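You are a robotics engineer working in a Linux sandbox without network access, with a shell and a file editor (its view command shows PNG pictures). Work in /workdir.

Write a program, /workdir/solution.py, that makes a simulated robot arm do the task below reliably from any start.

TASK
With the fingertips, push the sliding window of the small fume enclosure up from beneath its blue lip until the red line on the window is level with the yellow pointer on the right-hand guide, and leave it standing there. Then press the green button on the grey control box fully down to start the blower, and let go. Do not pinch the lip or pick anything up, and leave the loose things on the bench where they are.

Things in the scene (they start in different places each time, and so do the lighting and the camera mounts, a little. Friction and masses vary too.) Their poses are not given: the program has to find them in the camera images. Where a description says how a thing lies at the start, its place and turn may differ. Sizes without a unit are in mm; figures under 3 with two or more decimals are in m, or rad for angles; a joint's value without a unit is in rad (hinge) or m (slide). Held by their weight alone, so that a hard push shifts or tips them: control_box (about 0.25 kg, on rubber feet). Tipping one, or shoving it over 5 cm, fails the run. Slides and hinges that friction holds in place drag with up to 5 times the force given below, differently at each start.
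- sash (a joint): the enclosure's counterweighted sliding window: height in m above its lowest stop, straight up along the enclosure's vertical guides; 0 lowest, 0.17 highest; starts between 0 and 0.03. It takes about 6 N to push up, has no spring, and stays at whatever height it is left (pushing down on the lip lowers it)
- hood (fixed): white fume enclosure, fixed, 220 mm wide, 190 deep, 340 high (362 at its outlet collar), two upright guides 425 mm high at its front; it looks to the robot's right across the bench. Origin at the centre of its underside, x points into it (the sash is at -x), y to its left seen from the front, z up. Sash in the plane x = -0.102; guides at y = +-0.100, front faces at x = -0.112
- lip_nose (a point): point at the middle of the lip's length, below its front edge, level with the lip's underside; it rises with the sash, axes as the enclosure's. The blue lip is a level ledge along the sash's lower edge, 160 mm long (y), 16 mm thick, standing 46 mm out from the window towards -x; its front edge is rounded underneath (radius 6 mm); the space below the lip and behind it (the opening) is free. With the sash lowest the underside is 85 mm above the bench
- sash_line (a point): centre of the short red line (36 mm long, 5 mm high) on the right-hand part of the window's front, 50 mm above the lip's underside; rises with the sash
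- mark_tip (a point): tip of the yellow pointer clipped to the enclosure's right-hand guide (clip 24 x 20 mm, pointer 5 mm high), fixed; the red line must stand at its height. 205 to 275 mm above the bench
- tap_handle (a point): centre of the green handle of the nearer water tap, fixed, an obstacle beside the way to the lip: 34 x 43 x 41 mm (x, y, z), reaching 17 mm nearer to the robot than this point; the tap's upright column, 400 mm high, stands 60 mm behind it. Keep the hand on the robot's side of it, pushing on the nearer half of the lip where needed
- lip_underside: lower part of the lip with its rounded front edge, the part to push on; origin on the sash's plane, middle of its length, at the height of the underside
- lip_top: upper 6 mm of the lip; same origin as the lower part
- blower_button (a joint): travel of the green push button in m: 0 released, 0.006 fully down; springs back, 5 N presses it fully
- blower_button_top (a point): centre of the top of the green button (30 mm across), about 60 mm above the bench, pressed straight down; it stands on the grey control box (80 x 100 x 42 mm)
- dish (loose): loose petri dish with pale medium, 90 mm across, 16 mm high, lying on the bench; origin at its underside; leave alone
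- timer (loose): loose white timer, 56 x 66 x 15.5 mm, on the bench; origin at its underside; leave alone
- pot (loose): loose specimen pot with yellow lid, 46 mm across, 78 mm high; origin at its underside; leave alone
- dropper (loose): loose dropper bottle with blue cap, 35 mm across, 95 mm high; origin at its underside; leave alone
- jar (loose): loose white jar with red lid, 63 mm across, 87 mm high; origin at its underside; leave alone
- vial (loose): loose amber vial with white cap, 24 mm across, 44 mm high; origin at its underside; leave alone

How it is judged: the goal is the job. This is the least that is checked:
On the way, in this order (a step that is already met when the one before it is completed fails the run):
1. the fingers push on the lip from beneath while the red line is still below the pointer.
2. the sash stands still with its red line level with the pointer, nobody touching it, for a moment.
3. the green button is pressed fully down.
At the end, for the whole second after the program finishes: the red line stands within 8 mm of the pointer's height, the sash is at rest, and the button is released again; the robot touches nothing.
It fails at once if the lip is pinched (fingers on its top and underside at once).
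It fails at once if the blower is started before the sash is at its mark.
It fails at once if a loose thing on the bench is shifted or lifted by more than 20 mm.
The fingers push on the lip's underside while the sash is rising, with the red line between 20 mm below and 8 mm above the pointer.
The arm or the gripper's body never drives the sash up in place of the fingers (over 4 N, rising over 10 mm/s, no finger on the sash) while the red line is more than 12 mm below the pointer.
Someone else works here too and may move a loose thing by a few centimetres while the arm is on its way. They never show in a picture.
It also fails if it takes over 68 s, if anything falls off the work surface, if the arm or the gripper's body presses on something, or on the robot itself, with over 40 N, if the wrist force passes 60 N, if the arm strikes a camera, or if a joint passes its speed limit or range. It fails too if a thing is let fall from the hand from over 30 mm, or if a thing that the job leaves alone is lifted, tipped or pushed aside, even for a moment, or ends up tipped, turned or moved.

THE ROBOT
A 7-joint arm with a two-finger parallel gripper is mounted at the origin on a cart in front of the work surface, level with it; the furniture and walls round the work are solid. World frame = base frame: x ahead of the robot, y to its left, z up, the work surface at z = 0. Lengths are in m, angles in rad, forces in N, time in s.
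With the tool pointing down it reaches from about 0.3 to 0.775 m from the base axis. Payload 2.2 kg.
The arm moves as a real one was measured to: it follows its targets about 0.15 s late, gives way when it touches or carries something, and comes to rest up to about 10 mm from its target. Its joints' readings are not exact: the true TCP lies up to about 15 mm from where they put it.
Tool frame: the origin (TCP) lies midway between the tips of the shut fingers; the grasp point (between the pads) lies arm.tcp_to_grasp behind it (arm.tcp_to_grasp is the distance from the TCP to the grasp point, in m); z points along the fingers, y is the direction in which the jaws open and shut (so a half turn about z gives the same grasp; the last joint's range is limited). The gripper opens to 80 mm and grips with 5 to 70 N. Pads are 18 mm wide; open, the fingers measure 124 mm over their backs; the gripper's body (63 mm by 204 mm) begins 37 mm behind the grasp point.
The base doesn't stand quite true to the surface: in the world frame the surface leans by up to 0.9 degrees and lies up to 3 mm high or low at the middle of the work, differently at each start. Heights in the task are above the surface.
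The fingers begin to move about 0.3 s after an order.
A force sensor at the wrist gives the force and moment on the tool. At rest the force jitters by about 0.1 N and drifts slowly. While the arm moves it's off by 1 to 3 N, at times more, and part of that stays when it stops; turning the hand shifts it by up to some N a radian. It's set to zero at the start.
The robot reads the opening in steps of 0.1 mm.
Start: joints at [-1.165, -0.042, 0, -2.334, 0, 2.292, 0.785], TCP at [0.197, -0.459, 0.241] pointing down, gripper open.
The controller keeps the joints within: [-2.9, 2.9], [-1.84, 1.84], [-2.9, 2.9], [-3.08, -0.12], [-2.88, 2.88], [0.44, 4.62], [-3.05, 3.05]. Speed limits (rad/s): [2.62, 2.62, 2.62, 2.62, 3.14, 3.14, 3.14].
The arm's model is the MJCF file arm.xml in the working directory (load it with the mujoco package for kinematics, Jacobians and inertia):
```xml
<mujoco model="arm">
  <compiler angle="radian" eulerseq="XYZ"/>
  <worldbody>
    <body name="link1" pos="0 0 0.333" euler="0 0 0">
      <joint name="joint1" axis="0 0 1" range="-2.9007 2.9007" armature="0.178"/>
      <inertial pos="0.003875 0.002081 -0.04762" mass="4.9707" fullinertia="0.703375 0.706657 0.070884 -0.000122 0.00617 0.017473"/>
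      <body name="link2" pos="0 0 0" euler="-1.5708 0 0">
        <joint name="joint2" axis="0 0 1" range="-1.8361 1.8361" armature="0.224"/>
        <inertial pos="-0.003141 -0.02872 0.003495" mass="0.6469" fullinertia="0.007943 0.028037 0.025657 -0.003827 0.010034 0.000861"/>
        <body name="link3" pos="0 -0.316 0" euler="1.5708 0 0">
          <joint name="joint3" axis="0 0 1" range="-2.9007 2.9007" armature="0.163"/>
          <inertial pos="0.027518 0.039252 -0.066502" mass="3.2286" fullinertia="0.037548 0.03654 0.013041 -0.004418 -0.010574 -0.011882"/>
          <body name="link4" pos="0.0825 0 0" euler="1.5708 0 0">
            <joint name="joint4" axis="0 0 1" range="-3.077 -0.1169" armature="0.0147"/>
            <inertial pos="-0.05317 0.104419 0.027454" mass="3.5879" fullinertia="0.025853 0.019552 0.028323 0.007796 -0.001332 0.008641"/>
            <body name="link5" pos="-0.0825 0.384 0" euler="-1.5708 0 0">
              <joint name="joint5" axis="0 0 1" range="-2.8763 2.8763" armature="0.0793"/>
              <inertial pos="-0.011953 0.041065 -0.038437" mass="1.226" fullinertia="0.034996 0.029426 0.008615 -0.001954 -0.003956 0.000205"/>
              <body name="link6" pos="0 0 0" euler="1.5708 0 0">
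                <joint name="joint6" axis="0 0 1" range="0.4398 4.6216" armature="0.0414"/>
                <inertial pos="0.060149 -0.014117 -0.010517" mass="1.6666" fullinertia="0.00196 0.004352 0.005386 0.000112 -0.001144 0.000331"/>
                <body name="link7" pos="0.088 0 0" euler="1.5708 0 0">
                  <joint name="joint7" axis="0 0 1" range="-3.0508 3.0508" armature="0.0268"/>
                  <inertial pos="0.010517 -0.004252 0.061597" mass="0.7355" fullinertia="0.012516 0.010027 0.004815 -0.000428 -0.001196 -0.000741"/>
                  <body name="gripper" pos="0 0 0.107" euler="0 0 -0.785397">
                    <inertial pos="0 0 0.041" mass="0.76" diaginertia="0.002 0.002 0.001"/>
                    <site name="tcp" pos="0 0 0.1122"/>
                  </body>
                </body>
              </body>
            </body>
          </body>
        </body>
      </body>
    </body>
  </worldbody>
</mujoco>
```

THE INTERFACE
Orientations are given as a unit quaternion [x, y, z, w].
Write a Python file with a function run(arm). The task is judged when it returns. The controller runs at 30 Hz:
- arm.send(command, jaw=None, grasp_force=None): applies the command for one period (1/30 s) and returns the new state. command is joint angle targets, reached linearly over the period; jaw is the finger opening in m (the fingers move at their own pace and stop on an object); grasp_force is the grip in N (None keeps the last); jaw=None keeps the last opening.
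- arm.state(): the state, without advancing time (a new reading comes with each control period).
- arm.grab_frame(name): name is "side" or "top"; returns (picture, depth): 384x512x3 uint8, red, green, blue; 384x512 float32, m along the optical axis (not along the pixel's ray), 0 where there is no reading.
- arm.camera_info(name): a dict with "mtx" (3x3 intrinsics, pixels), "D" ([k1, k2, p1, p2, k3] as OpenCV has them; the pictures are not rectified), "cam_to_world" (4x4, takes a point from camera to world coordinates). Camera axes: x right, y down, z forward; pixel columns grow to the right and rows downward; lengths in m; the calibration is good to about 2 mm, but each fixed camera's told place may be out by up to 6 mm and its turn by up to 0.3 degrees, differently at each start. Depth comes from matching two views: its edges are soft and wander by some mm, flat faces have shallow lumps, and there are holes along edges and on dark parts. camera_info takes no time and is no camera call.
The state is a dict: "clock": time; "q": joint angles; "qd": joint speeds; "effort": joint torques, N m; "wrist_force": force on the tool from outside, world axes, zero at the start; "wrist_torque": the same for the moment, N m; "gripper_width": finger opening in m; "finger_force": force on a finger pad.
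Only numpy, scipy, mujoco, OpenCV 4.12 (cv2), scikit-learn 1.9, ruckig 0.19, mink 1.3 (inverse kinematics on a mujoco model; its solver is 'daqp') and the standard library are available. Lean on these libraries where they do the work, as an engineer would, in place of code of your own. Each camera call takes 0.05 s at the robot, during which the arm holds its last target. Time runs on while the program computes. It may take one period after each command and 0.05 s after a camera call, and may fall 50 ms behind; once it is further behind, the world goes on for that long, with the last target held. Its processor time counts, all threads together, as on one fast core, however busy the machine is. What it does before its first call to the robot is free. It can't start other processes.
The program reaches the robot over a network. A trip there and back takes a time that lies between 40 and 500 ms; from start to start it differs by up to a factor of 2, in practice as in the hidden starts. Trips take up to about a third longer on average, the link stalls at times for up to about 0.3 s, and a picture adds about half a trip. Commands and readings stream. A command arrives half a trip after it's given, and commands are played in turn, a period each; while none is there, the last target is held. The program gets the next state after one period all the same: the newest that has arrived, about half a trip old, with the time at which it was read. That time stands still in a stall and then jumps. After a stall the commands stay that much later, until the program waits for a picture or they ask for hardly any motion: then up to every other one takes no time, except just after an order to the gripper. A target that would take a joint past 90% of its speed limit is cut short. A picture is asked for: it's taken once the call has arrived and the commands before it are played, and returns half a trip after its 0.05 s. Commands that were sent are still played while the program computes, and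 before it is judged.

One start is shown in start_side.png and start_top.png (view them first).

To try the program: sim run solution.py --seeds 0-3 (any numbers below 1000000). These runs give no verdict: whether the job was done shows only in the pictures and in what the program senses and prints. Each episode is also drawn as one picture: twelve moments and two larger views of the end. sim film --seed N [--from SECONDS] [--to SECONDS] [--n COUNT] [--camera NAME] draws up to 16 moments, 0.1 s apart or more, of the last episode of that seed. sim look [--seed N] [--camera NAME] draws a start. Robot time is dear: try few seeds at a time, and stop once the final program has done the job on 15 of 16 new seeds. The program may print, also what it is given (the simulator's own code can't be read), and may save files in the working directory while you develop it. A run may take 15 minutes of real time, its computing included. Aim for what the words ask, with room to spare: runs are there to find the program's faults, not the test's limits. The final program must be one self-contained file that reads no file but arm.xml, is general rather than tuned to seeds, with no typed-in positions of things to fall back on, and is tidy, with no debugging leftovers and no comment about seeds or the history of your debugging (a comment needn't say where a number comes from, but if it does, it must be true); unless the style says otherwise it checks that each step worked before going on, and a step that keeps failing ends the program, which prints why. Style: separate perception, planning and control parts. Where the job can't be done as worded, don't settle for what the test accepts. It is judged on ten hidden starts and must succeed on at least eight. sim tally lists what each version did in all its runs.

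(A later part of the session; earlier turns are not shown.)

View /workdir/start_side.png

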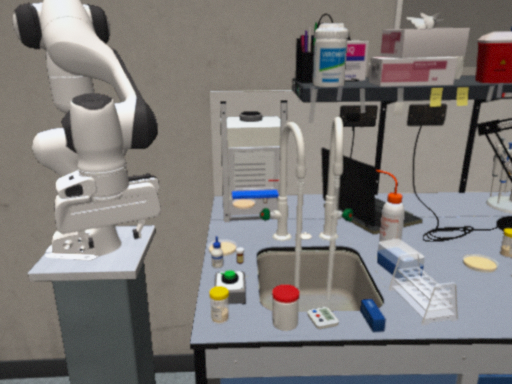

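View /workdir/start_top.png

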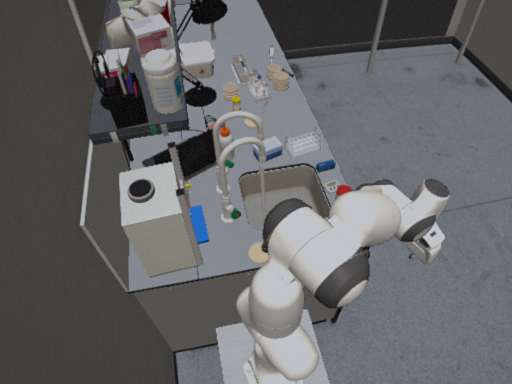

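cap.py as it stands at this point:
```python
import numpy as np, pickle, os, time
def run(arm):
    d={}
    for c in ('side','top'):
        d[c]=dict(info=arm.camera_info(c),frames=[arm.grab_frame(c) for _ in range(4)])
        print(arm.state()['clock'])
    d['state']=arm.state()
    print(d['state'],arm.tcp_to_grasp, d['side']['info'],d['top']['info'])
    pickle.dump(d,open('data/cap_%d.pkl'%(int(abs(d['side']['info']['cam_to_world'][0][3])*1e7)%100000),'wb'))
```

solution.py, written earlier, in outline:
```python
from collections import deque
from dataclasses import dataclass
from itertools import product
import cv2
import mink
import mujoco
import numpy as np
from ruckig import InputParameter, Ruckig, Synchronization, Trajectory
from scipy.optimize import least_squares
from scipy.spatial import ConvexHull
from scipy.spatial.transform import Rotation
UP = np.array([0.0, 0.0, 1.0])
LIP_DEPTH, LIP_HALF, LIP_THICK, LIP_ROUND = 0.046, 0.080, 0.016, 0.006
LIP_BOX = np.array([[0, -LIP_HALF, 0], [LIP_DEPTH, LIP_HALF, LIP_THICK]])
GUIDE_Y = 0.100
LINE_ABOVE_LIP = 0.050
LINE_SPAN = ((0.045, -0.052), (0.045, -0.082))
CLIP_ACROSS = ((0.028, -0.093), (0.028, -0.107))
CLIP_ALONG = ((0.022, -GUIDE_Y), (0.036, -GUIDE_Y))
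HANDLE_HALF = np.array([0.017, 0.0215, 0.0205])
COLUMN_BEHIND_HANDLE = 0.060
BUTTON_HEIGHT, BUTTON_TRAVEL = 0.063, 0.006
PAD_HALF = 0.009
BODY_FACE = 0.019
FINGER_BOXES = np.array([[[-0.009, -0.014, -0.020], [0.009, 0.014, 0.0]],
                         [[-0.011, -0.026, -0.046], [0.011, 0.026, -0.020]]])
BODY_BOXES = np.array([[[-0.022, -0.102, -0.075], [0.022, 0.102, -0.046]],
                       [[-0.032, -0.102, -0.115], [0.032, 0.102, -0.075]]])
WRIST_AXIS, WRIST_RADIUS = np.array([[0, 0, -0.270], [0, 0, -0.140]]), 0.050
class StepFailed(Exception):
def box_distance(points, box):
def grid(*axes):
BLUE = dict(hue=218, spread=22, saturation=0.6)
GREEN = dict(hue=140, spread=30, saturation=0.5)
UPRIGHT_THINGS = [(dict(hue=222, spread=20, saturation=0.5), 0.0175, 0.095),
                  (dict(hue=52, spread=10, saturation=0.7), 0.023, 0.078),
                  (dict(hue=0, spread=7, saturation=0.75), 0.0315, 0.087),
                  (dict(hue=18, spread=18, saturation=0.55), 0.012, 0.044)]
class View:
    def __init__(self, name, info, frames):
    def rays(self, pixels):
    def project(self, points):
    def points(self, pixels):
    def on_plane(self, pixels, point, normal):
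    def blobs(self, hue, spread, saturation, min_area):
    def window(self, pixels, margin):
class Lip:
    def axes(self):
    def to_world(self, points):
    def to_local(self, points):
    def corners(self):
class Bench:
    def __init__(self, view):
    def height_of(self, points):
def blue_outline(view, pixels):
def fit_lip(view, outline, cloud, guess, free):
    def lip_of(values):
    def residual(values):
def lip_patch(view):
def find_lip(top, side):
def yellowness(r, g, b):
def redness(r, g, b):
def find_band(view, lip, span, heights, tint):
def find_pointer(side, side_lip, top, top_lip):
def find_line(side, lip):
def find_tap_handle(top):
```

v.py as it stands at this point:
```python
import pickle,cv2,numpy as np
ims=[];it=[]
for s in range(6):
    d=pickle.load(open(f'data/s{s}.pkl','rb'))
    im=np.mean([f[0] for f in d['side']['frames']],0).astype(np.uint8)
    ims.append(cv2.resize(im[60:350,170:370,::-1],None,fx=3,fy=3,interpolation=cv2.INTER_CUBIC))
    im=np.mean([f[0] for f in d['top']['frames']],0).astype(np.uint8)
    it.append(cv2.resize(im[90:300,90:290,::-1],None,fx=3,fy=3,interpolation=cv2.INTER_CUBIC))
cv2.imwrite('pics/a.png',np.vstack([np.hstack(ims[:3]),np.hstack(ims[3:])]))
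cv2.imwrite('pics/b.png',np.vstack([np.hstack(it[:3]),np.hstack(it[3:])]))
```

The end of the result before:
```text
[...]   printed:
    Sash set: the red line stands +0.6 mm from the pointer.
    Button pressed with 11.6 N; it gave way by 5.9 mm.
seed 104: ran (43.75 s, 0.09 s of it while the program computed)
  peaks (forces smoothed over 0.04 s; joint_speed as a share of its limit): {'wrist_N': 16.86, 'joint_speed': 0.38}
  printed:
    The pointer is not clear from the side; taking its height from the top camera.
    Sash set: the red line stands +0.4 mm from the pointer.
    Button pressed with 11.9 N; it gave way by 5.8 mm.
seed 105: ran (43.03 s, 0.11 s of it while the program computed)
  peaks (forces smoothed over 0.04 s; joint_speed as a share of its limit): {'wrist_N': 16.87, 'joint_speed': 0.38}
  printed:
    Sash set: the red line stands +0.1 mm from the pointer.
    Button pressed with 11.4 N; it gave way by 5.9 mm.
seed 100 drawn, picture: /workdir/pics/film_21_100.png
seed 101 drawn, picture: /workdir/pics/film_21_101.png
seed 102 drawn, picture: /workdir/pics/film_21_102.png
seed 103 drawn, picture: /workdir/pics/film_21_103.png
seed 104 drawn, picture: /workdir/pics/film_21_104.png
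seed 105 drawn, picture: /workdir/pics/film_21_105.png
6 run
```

```bash
cd /workdir; sed -i '/print/d' cap.py; for s in 100 104; do sim run cap.py --seeds $s | head -1; mv data/cap_*.pkl data/s$s.pkl; done; cat > t3.py <<'E'
from solution import *
import pickle
np.set_printoptions(precision=4,suppress=True,linewidth=200)
rows=[]
for s in (100,104,0,1,2,3,4,5):
    d=pickle.load(open(f'data/s{s}.pkl','rb'));r=[]
    for c in('top','side'):
        v=View(c,d[c]['info'],d[c]['frames']);B=Bench(v)
        print(s,c,[(len(p),m,B.height_of(m).round(3)) for p,m in v.blobs(**GREEN,min_area=3) if .45<m[0]<.6])
        r.append(cv2.resize((v.rgb[110:270,150:330,::-1]*255).astype(np.uint8),None,fx=4,fy=4,interpolation=2))
    rows.append(np.hstack(r))
cv2.imwrite('pics/a.png',np.vstack(rows[:2]))
E
python t3.py
```

View /workdir/pics/a.png

```text
seed 100: ran (3.02 s)
seed 104: ran (3.38 s)
100 top []
100 side [(61, array([0.5303, 0.0069, 0.0933]), np.float64(0.096))]
104 top [(41, array([0.5234, 0.0245, 0.0944]), np.float64(0.101))]
104 side [(63, array([0.5315, 0.0124, 0.095 ]), np.float64(0.097))]
0 top [(43, array([0.5279, 0.0202, 0.1069]), np.float64(0.101))]
0 side [(58, array([0.5315, 0.0059, 0.1019]), np.float64(0.097))]
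1 top [(43, array([0.5285, 0.0296, 0.093 ]), np.float64(0.1))]
1 side [(61, array([0.5396, 0.0042, 0.0936]), np.float64(0.096))]
2 top [(42, array([0.5295, 0.023 , 0.1058]), np.float64(0.1))]
2 side [(59, array([0.534 , 0.0066, 0.1022]), np.float64(0.097))]
3 top [(42, array([0.5264, 0.0196, 0.0958]), np.float64(0.1))]
3 side [(62, array([0.5346, 0.0092, 0.0899]), np.float64(0.095))]
4 top [(42, array([0.5237, 0.0247, 0.0963]), np.float64(0.102))]
4 side [(44, array([0.532 , 0.0014, 0.1   ]), np.float64(0.097))]
5 top [(41, array([0.5273, 0.018 , 0.096 ]), np.float64(0.099))]
5 side [(62, array([0.5301, 0.0086, 0.0989]), np.float64(0.094))]
```

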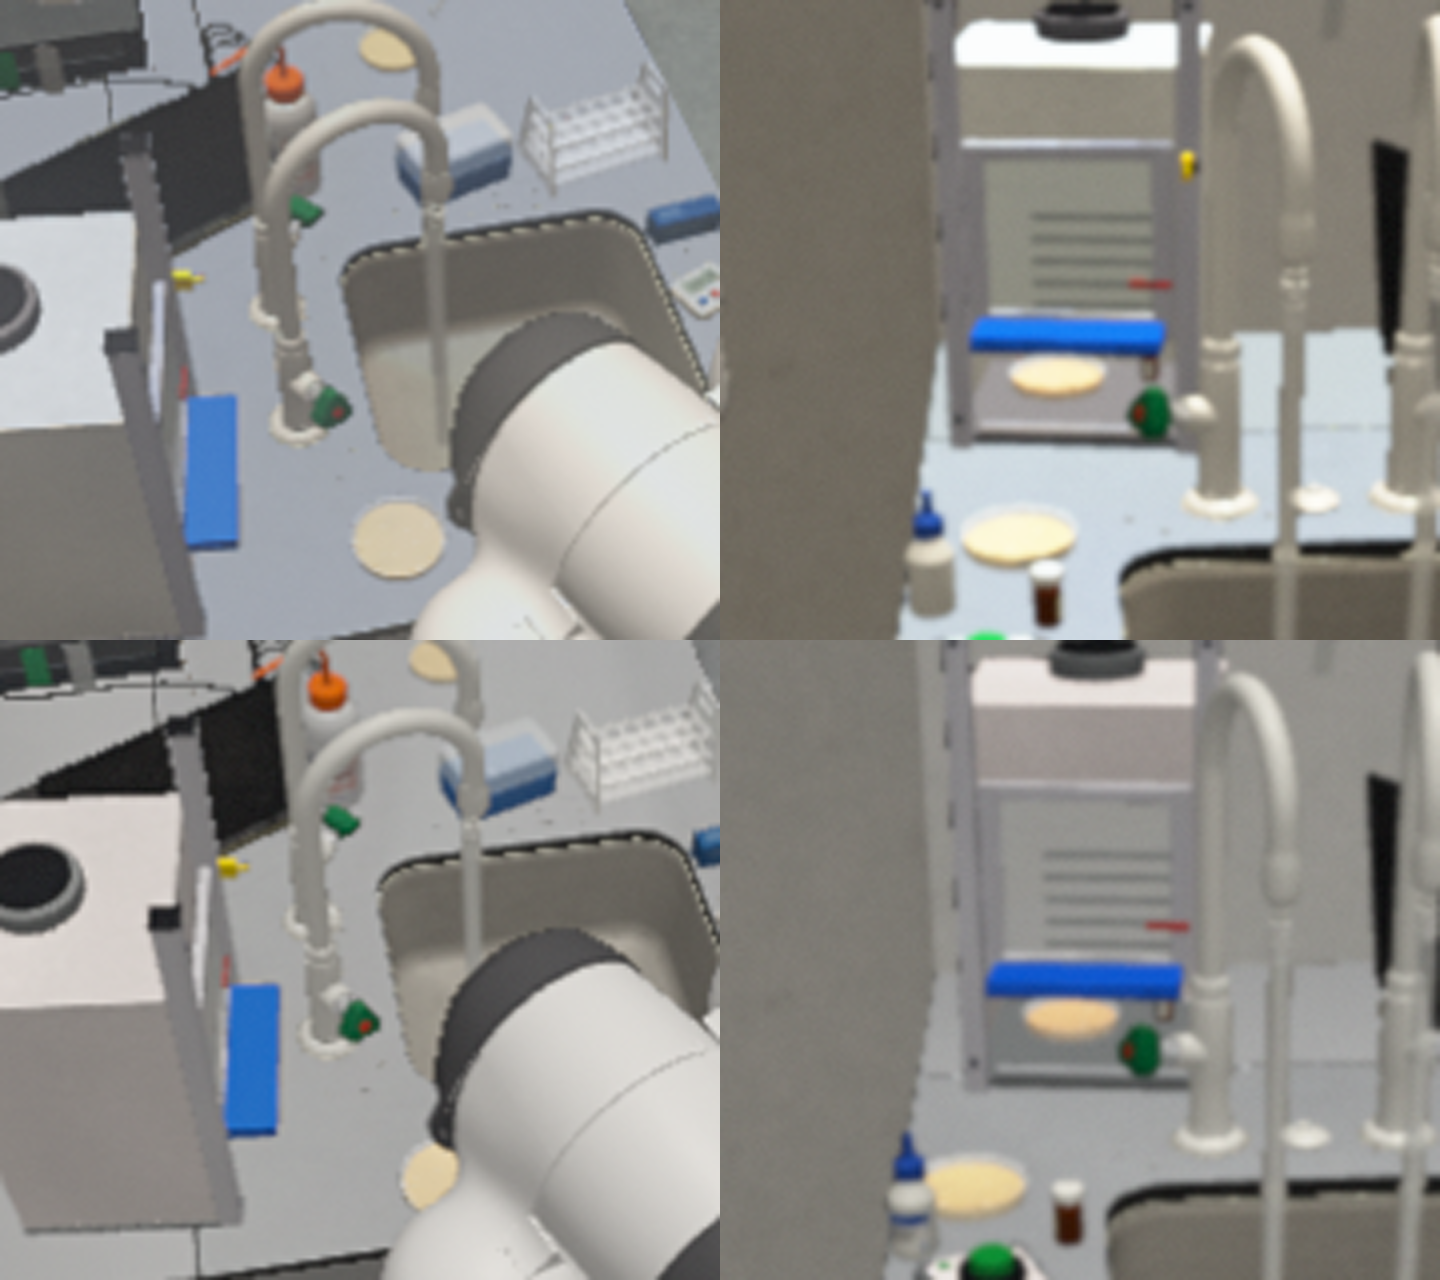

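```bash
cd /workdir; sim look --seed 200; for s in $(seq 201 239); do sim look --seed $s >/dev/null; done; ls pics | grep -v film | head -8; python - <<'E'
import pickle,numpy as np,cv2
d=pickle.load(open('data/s100.pkl','rb'))
cv2.imwrite('pics/a.png',np.hstack([d[c]['frames'][0][0][...,::-1] for c in('top','side')]))
for s in (100,104,0,1,2,3):
  d=pickle.load(open(f'data/s{s}.pkl','rb'))
  for c in('top','side'):print(s,c,[np.percentile(f[0].min(2),[.2,1,50,99]) for f in d[c]['frames'][::3]])
E
```

View /workdir/pics/a.png

```text
picture: /workdir/pics/look_1.png
a.png
b.png
look_1.png
look_10.png
look_11.png
look_12.png
look_13.png
look_14.png
100 top [array([ 34.,  38., 124., 221.]), array([ 34.214,  38.   , 124.   , 221.   ])]
100 side [array([  0.,   9.,  99., 246.]), array([  0.,   9.,  99., 246.])]
104 top [array([ 15.,  22., 128., 213.]), array([ 15.,  22., 128., 213.])]
104 side [array([  0.,   8., 117., 221.]), array([  0.,   9., 117., 221.])]
0 top [array([ 14.,  21., 122., 208.]), array([ 14.,  21., 122., 208.])]
0 side [array([  0.,   9., 101., 223.]), array([  0.,   9., 101., 223.])]
1 top [array([ 10.,  19., 117., 200.]), array([ 10.,  19., 117., 200.])]
1 side [array([  0.,   7., 108., 205.]), array([  0.,   7., 108., 205.])]
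2 top [array([ 12.,  20., 126., 221.]), array([ 12.,  20., 126., 221.])]
2 side [array([  0.,   9., 120., 219.]), array([  0.,   9., 120., 219.])]
3 top [array([ 13.,  21., 124., 214.]), array([ 13.,  21., 124., 214.])]
3 side [array([  0.,   8.,  90., 217.]), array([  0.,   8.,  90., 217.])]
```

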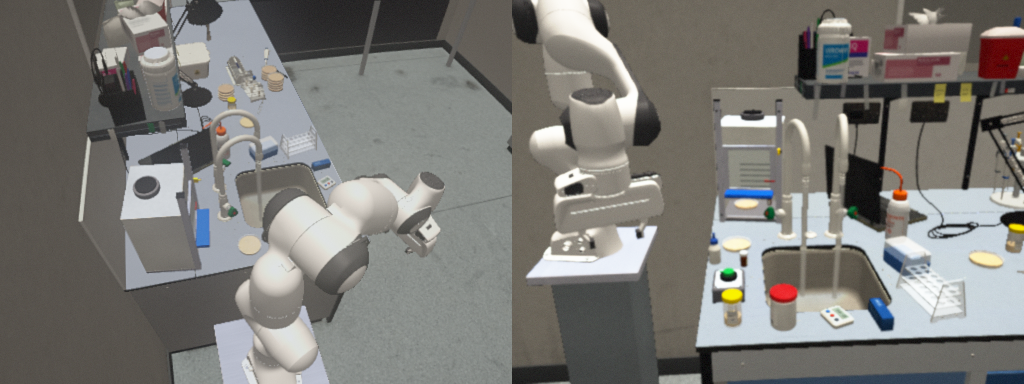

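```bash
cd /workdir; python - <<'E'
import cv2,numpy as np,glob
fs=sorted(glob.glob('pics/look_*.png'),key=lambda f:int(f[10:-4]));print(len(fs),cv2.imread(fs[0]).shape)
cv2.imwrite('pics/b.png',cv2.imread(fs[0]))
t=[]
for f in fs:
    im=cv2.imread(f)
    if im.shape[1]>=1024: t.append(np.hstack([im[110:320,180:320],im[110:320,512+150:512+270]]))
    else: t.append(cv2.resize(im,(260,210)))
cv2.imwrite('pics/a.png',np.vstack([np.hstack(t[i:i+8]) for i in range(0,40,8)]))
E
```

View /workdir/pics/a.png

```text
40 (384, 512, 3)
```

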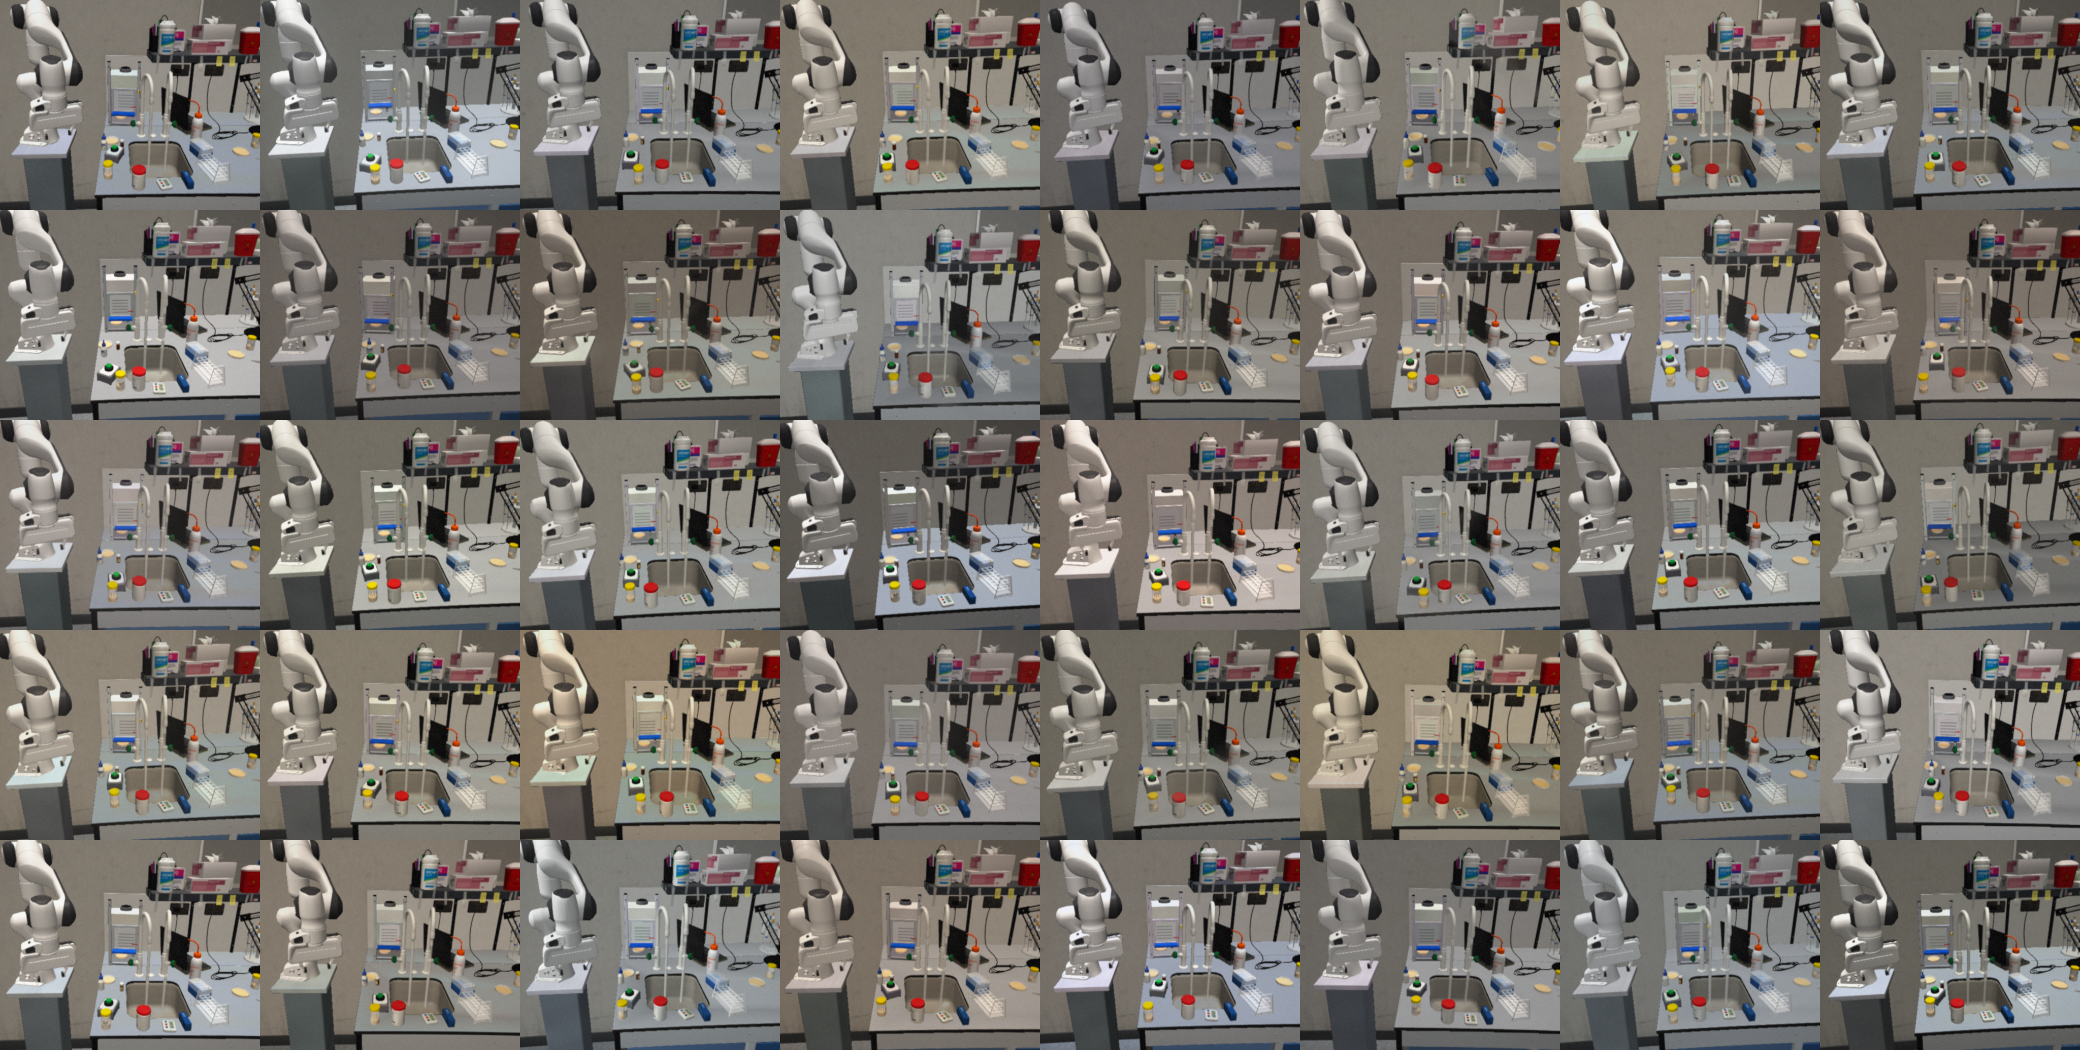

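```bash
cd /workdir; for s in $(seq 200 239); do sim look --seed $s --camera top >/dev/null; done; cat > t4.py <<'E'
import cv2,numpy as np,glob,pickle
fs=sorted(glob.glob('pics/look_*.png'),key=lambda f:int(f[10:-4]))
def top_n(im,hue,sp,roi,n):
    h,s,v=cv2.split(cv2.cvtColor(np.float32(im[roi])/255,cv2.COLOR_BGR2HSV))
    x=np.sort((s*((abs(h-hue)<sp)&(v>.2))).ravel())[::-1];return [round(float(x[k]),2) for k in n]
d=pickle.load(open('data/s100.pkl','rb'))
P=[(200+i,cv2.imread(fs[i]),cv2.imread(fs[40+i])) for i in range(40)]+[(100,*[d[c]['frames'][0][0][...,::-1] for c in('side','top')])]
T=[]
for n,s,t in P:
    print(n,'TOP blk',np.percentile(t.min(2),1),'lip',top_n(t,218,22,np.s_[170:270,170:250],(150,900)),'hdl',top_n(t,140,30,np.s_[185:235,215:260],(15,120)),'SIDE blk',np.percentile(s.min(2),1),'lip',top_n(s,218,22,np.s_[165:228,190:310],(150,800)),'btn',top_n(s,140,30,np.s_[245:310,185:260],(40,200)),'drop',top_n(s,222,20,np.s_[225:270,185:235],(12,200)))
    T.append(t[150:270,160:280])
cv2.imwrite('pics/a.png',cv2.resize(np.vstack([np.hstack(T[i:i+8]) for i in range(0,40,8)]),None,fx=2,fy=2))
E
python t4.py
```

View /workdir/pics/a.png

```text
200 TOP blk 19.0 lip [0.84, 0.07] hdl [0.82, 0.0] SIDE blk 6.0 lip [0.92, 0.06] btn [0.85, 0.0] drop [0.79, 0.09]
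201 TOP blk 18.0 lip [0.83, 0.04] hdl [0.81, 0.0] SIDE blk 25.0 lip [0.77, 0.09] btn [0.66, 0.02] drop [0.6, 0.09]
202 TOP blk 17.0 lip [0.83, 0.0] hdl [0.84, 0.0] SIDE blk 7.0 lip [0.88, 0.03] btn [0.88, 0.03] drop [0.77, 0.03]
203 TOP blk 20.0 lip [0.85, 0.08] hdl [0.82, 0.04] SIDE blk 6.0 lip [0.91, 0.0] btn [0.87, 0.04] drop [0.76, 0.0]
204 TOP blk 16.0 lip [0.86, 0.07] hdl [0.85, 0.0] SIDE blk 5.0 lip [0.91, 0.02] btn [0.87, 0.0] drop [0.78, 0.05]
205 TOP blk 19.0 lip [0.86, 0.0] hdl [0.83, 0.0] SIDE blk 11.0 lip [0.9, 0.0] btn [0.84, 0.0] drop [0.76, 0.0]
206 TOP blk 30.0 lip [0.71, 0.06] hdl [0.46, 0.0] SIDE blk 17.0 lip [0.73, 0.0] btn [0.65, 0.04] drop [0.64, 0.0]
207 TOP blk 16.0 lip [0.78, 0.07] hdl [0.8, 0.0] SIDE blk 12.0 lip [0.8, 0.05] btn [0.78, 0.04] drop [0.69, 0.04]
208 TOP blk 19.0 lip [0.82, 0.0] hdl [0.81, 0.02] SIDE blk 10.0 lip [0.9, 0.0] btn [0.85, 0.0] drop [0.74, 0.0]
209 TOP blk 29.0 lip [0.72, 0.0] hdl [0.47, 0.0] SIDE blk 19.0 lip [0.8, 0.0] btn [0.61, 0.0] drop [0.6, 0.0]
210 TOP blk 18.0 lip [0.82, 0.0] hdl [0.81, 0.04] SIDE blk 16.0 lip [0.78, 0.0] btn [0.45, 0.0] drop [0.49, 0.0]
211 TOP blk 19.0 lip [0.86, 0.0] hdl [0.82, 0.0] SIDE blk 20.0 lip [0.8, 0.05] btn [0.75, 0.02] drop [0.72, 0.06]
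212 TOP blk 32.0 lip [0.66, 0.0] hdl [0.35, 0.0] SIDE blk 16.0 lip [0.71, 0.0] btn [0.76, 0.0] drop [0.61, 0.0]
213 TOP blk 39.0 lip [0.68, 0.05] hdl [0.44, 0.04] SIDE blk 9.0 lip [0.75, 0.0] btn [0.59, 0.0] drop [0.6, 0.0]
214 TOP blk 27.0 lip [0.71, 0.08] hdl [0.48, 0.0] SIDE blk 26.0 lip [0.78, 0.11] btn [0.61, 0.0] drop [0.63, 0.12]
215 TOP blk 20.0 lip [0.7, 0.0] hdl [0.76, 0.0] SIDE blk 11.0 lip [0.56, 0.0] btn [0.6, 0.0] drop [0.62, 0.0]
216 TOP blk 17.0 lip [0.83, 0.07] hdl [0.84, 0.0] SIDE blk 23.0 lip [0.77, 0.03] btn [0.71, 0.0] drop [0.64, 0.05]
217 TOP blk 18.0 lip [0.84, 0.0] hdl [0.8, 0.0] SIDE blk 8.0 lip [0.88, 0.0] btn [0.83, 0.06] drop [0.75, 0.0]
218 TOP blk 20.0 lip [0.85, 0.07] hdl [0.83, 0.0] SIDE blk 6.0 lip [0.91, 0.0] btn [0.84, 0.06] drop [0.76, 0.0]
219 TOP blk 32.0 lip [0.69, 0.08] hdl [0.35, 0.0] SIDE blk 12.0 lip [0.86, 0.09] btn [0.71, 0.03] drop [0.71, 0.11]
220 TOP blk 29.0 lip [0.6, 0.0] hdl [0.36, 0.0] SIDE blk 10.0 lip [0.88, 0.0] btn [0.8, 0.0] drop [0.73, 0.0]
221 TOP blk 17.0 lip [0.66, 0.05] hdl [0.43, 0.01] SIDE blk 8.0 lip [0.76, 0.0] btn [0.83, 0.01] drop [0.53, 0.0]
222 TOP blk 32.0 lip [0.66, 0.08] hdl [0.41, 0.0] SIDE blk 6.0 lip [0.9, 0.0] btn [0.83, 0.04] drop [0.77, 0.0]
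223 TOP blk 20.0 lip [0.82, 0.0] hdl [0.8, 0.0] SIDE blk 16.0 lip [0.76, 0.0] btn [0.7, 0.0] drop [0.68, 0.0]
224 TOP blk 38.0 lip [0.68, 0.1] hdl [0.47, 0.0] SIDE blk 19.0 lip [0.8, 0.0] btn [0.68, 0.07] drop [0.67, 0.0]
225 TOP blk 16.0 lip [0.84, 0.08] hdl [0.83, 0.05] SIDE blk 7.0 lip [0.88, 0.0] btn [0.85, 0.0] drop [0.75, 0.0]
226 TOP blk 24.0 lip [0.7, 0.12] hdl [0.51, 0.0] SIDE blk 7.0 lip [0.88, 0.0] btn [0.85, 0.09] drop [0.75, 0.0]
227 TOP blk 38.0 lip [0.68, 0.0] hdl [0.45, 0.0] SIDE blk 16.0 lip [0.77, 0.0] btn [0.67, 0.0] drop [0.64, 0.0]
228 TOP blk 27.0 lip [0.66, 0.0] hdl [0.48, 0.0] SIDE blk 7.0 lip [0.9, 0.0] btn [0.6, 0.0] drop [0.74, 0.0]
229 TOP blk 28.0 lip [0.7, 0.0] hdl [0.51, 0.0] SIDE blk 5.0 lip [0.89, 0.0] btn [0.86, 0.0] drop [0.77, 0.0]
230 TOP blk 17.0 lip [0.82, 0.09] hdl [0.82, 0.0] SIDE blk 13.0 lip [0.78, 0.05] btn [0.58, 0.06] drop [0.63, 0.0]
231 TOP blk 41.0 lip [0.65, 0.0] hdl [0.42, 0.01] SIDE blk 8.0 lip [0.89, 0.04] btn [0.88, 0.02] drop [0.76, 0.0]
232 TOP blk 17.0 lip [0.83, 0.09] hdl [0.83, 0.0] SIDE blk 8.0 lip [0.89, 0.07] btn [0.87, 0.02] drop [0.77, 0.08]
233 TOP blk 21.0 lip [0.79, 0.0] hdl [0.8, 0.04] SIDE blk 7.0 lip [0.89, 0.0] btn [0.86, 0.0] drop [0.78, 0.0]
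234 TOP blk 21.0 lip [0.85, 0.0] hdl [0.86, 0.0] SIDE blk 9.0 lip [0.91, 0.08] btn [0.85, 0.03] drop [0.79, 0.06]
235 TOP blk 31.0 lip [0.73, 0.0] hdl [0.54, 0.0] SIDE blk 6.0 lip [0.9, 0.0] btn [0.82, 0.0] drop [0.74, 0.0]
236 TOP blk 14.0 lip [0.82, 0.08] hdl [0.84, 0.0] SIDE blk 6.0 lip [0.91, 0.13] btn [0.84, 0.0] drop [0.79, 0.13]
237 TOP blk 21.0 lip [0.82, 0.0] hdl [0.8, 0.0] SIDE blk 8.0 lip [0.91, 0.02] btn [0.83, 0.01] drop [0.76, 0.01]
238 TOP blk 17.0 lip [0.86, 0.0] hdl [0.81, 0.01] SIDE blk 8.0 lip [0.9, 0.07] btn [0.87, 0.06] drop [0.8, 0.07]
239 TOP blk 16.0 lip [0.83, 0.06] hdl [0.79, 0.0] SIDE blk 5.0 lip [0.91, 0.07] btn [0.85, 0.03] drop [0.77, 0.09]
100 TOP blk 38.0 lip [0.66, 0.09] hdl [0.39, 0.0] SIDE blk 9.0 lip [0.89, 0.08] btn [0.81, 0.01] drop [0.73, 0.09]
```

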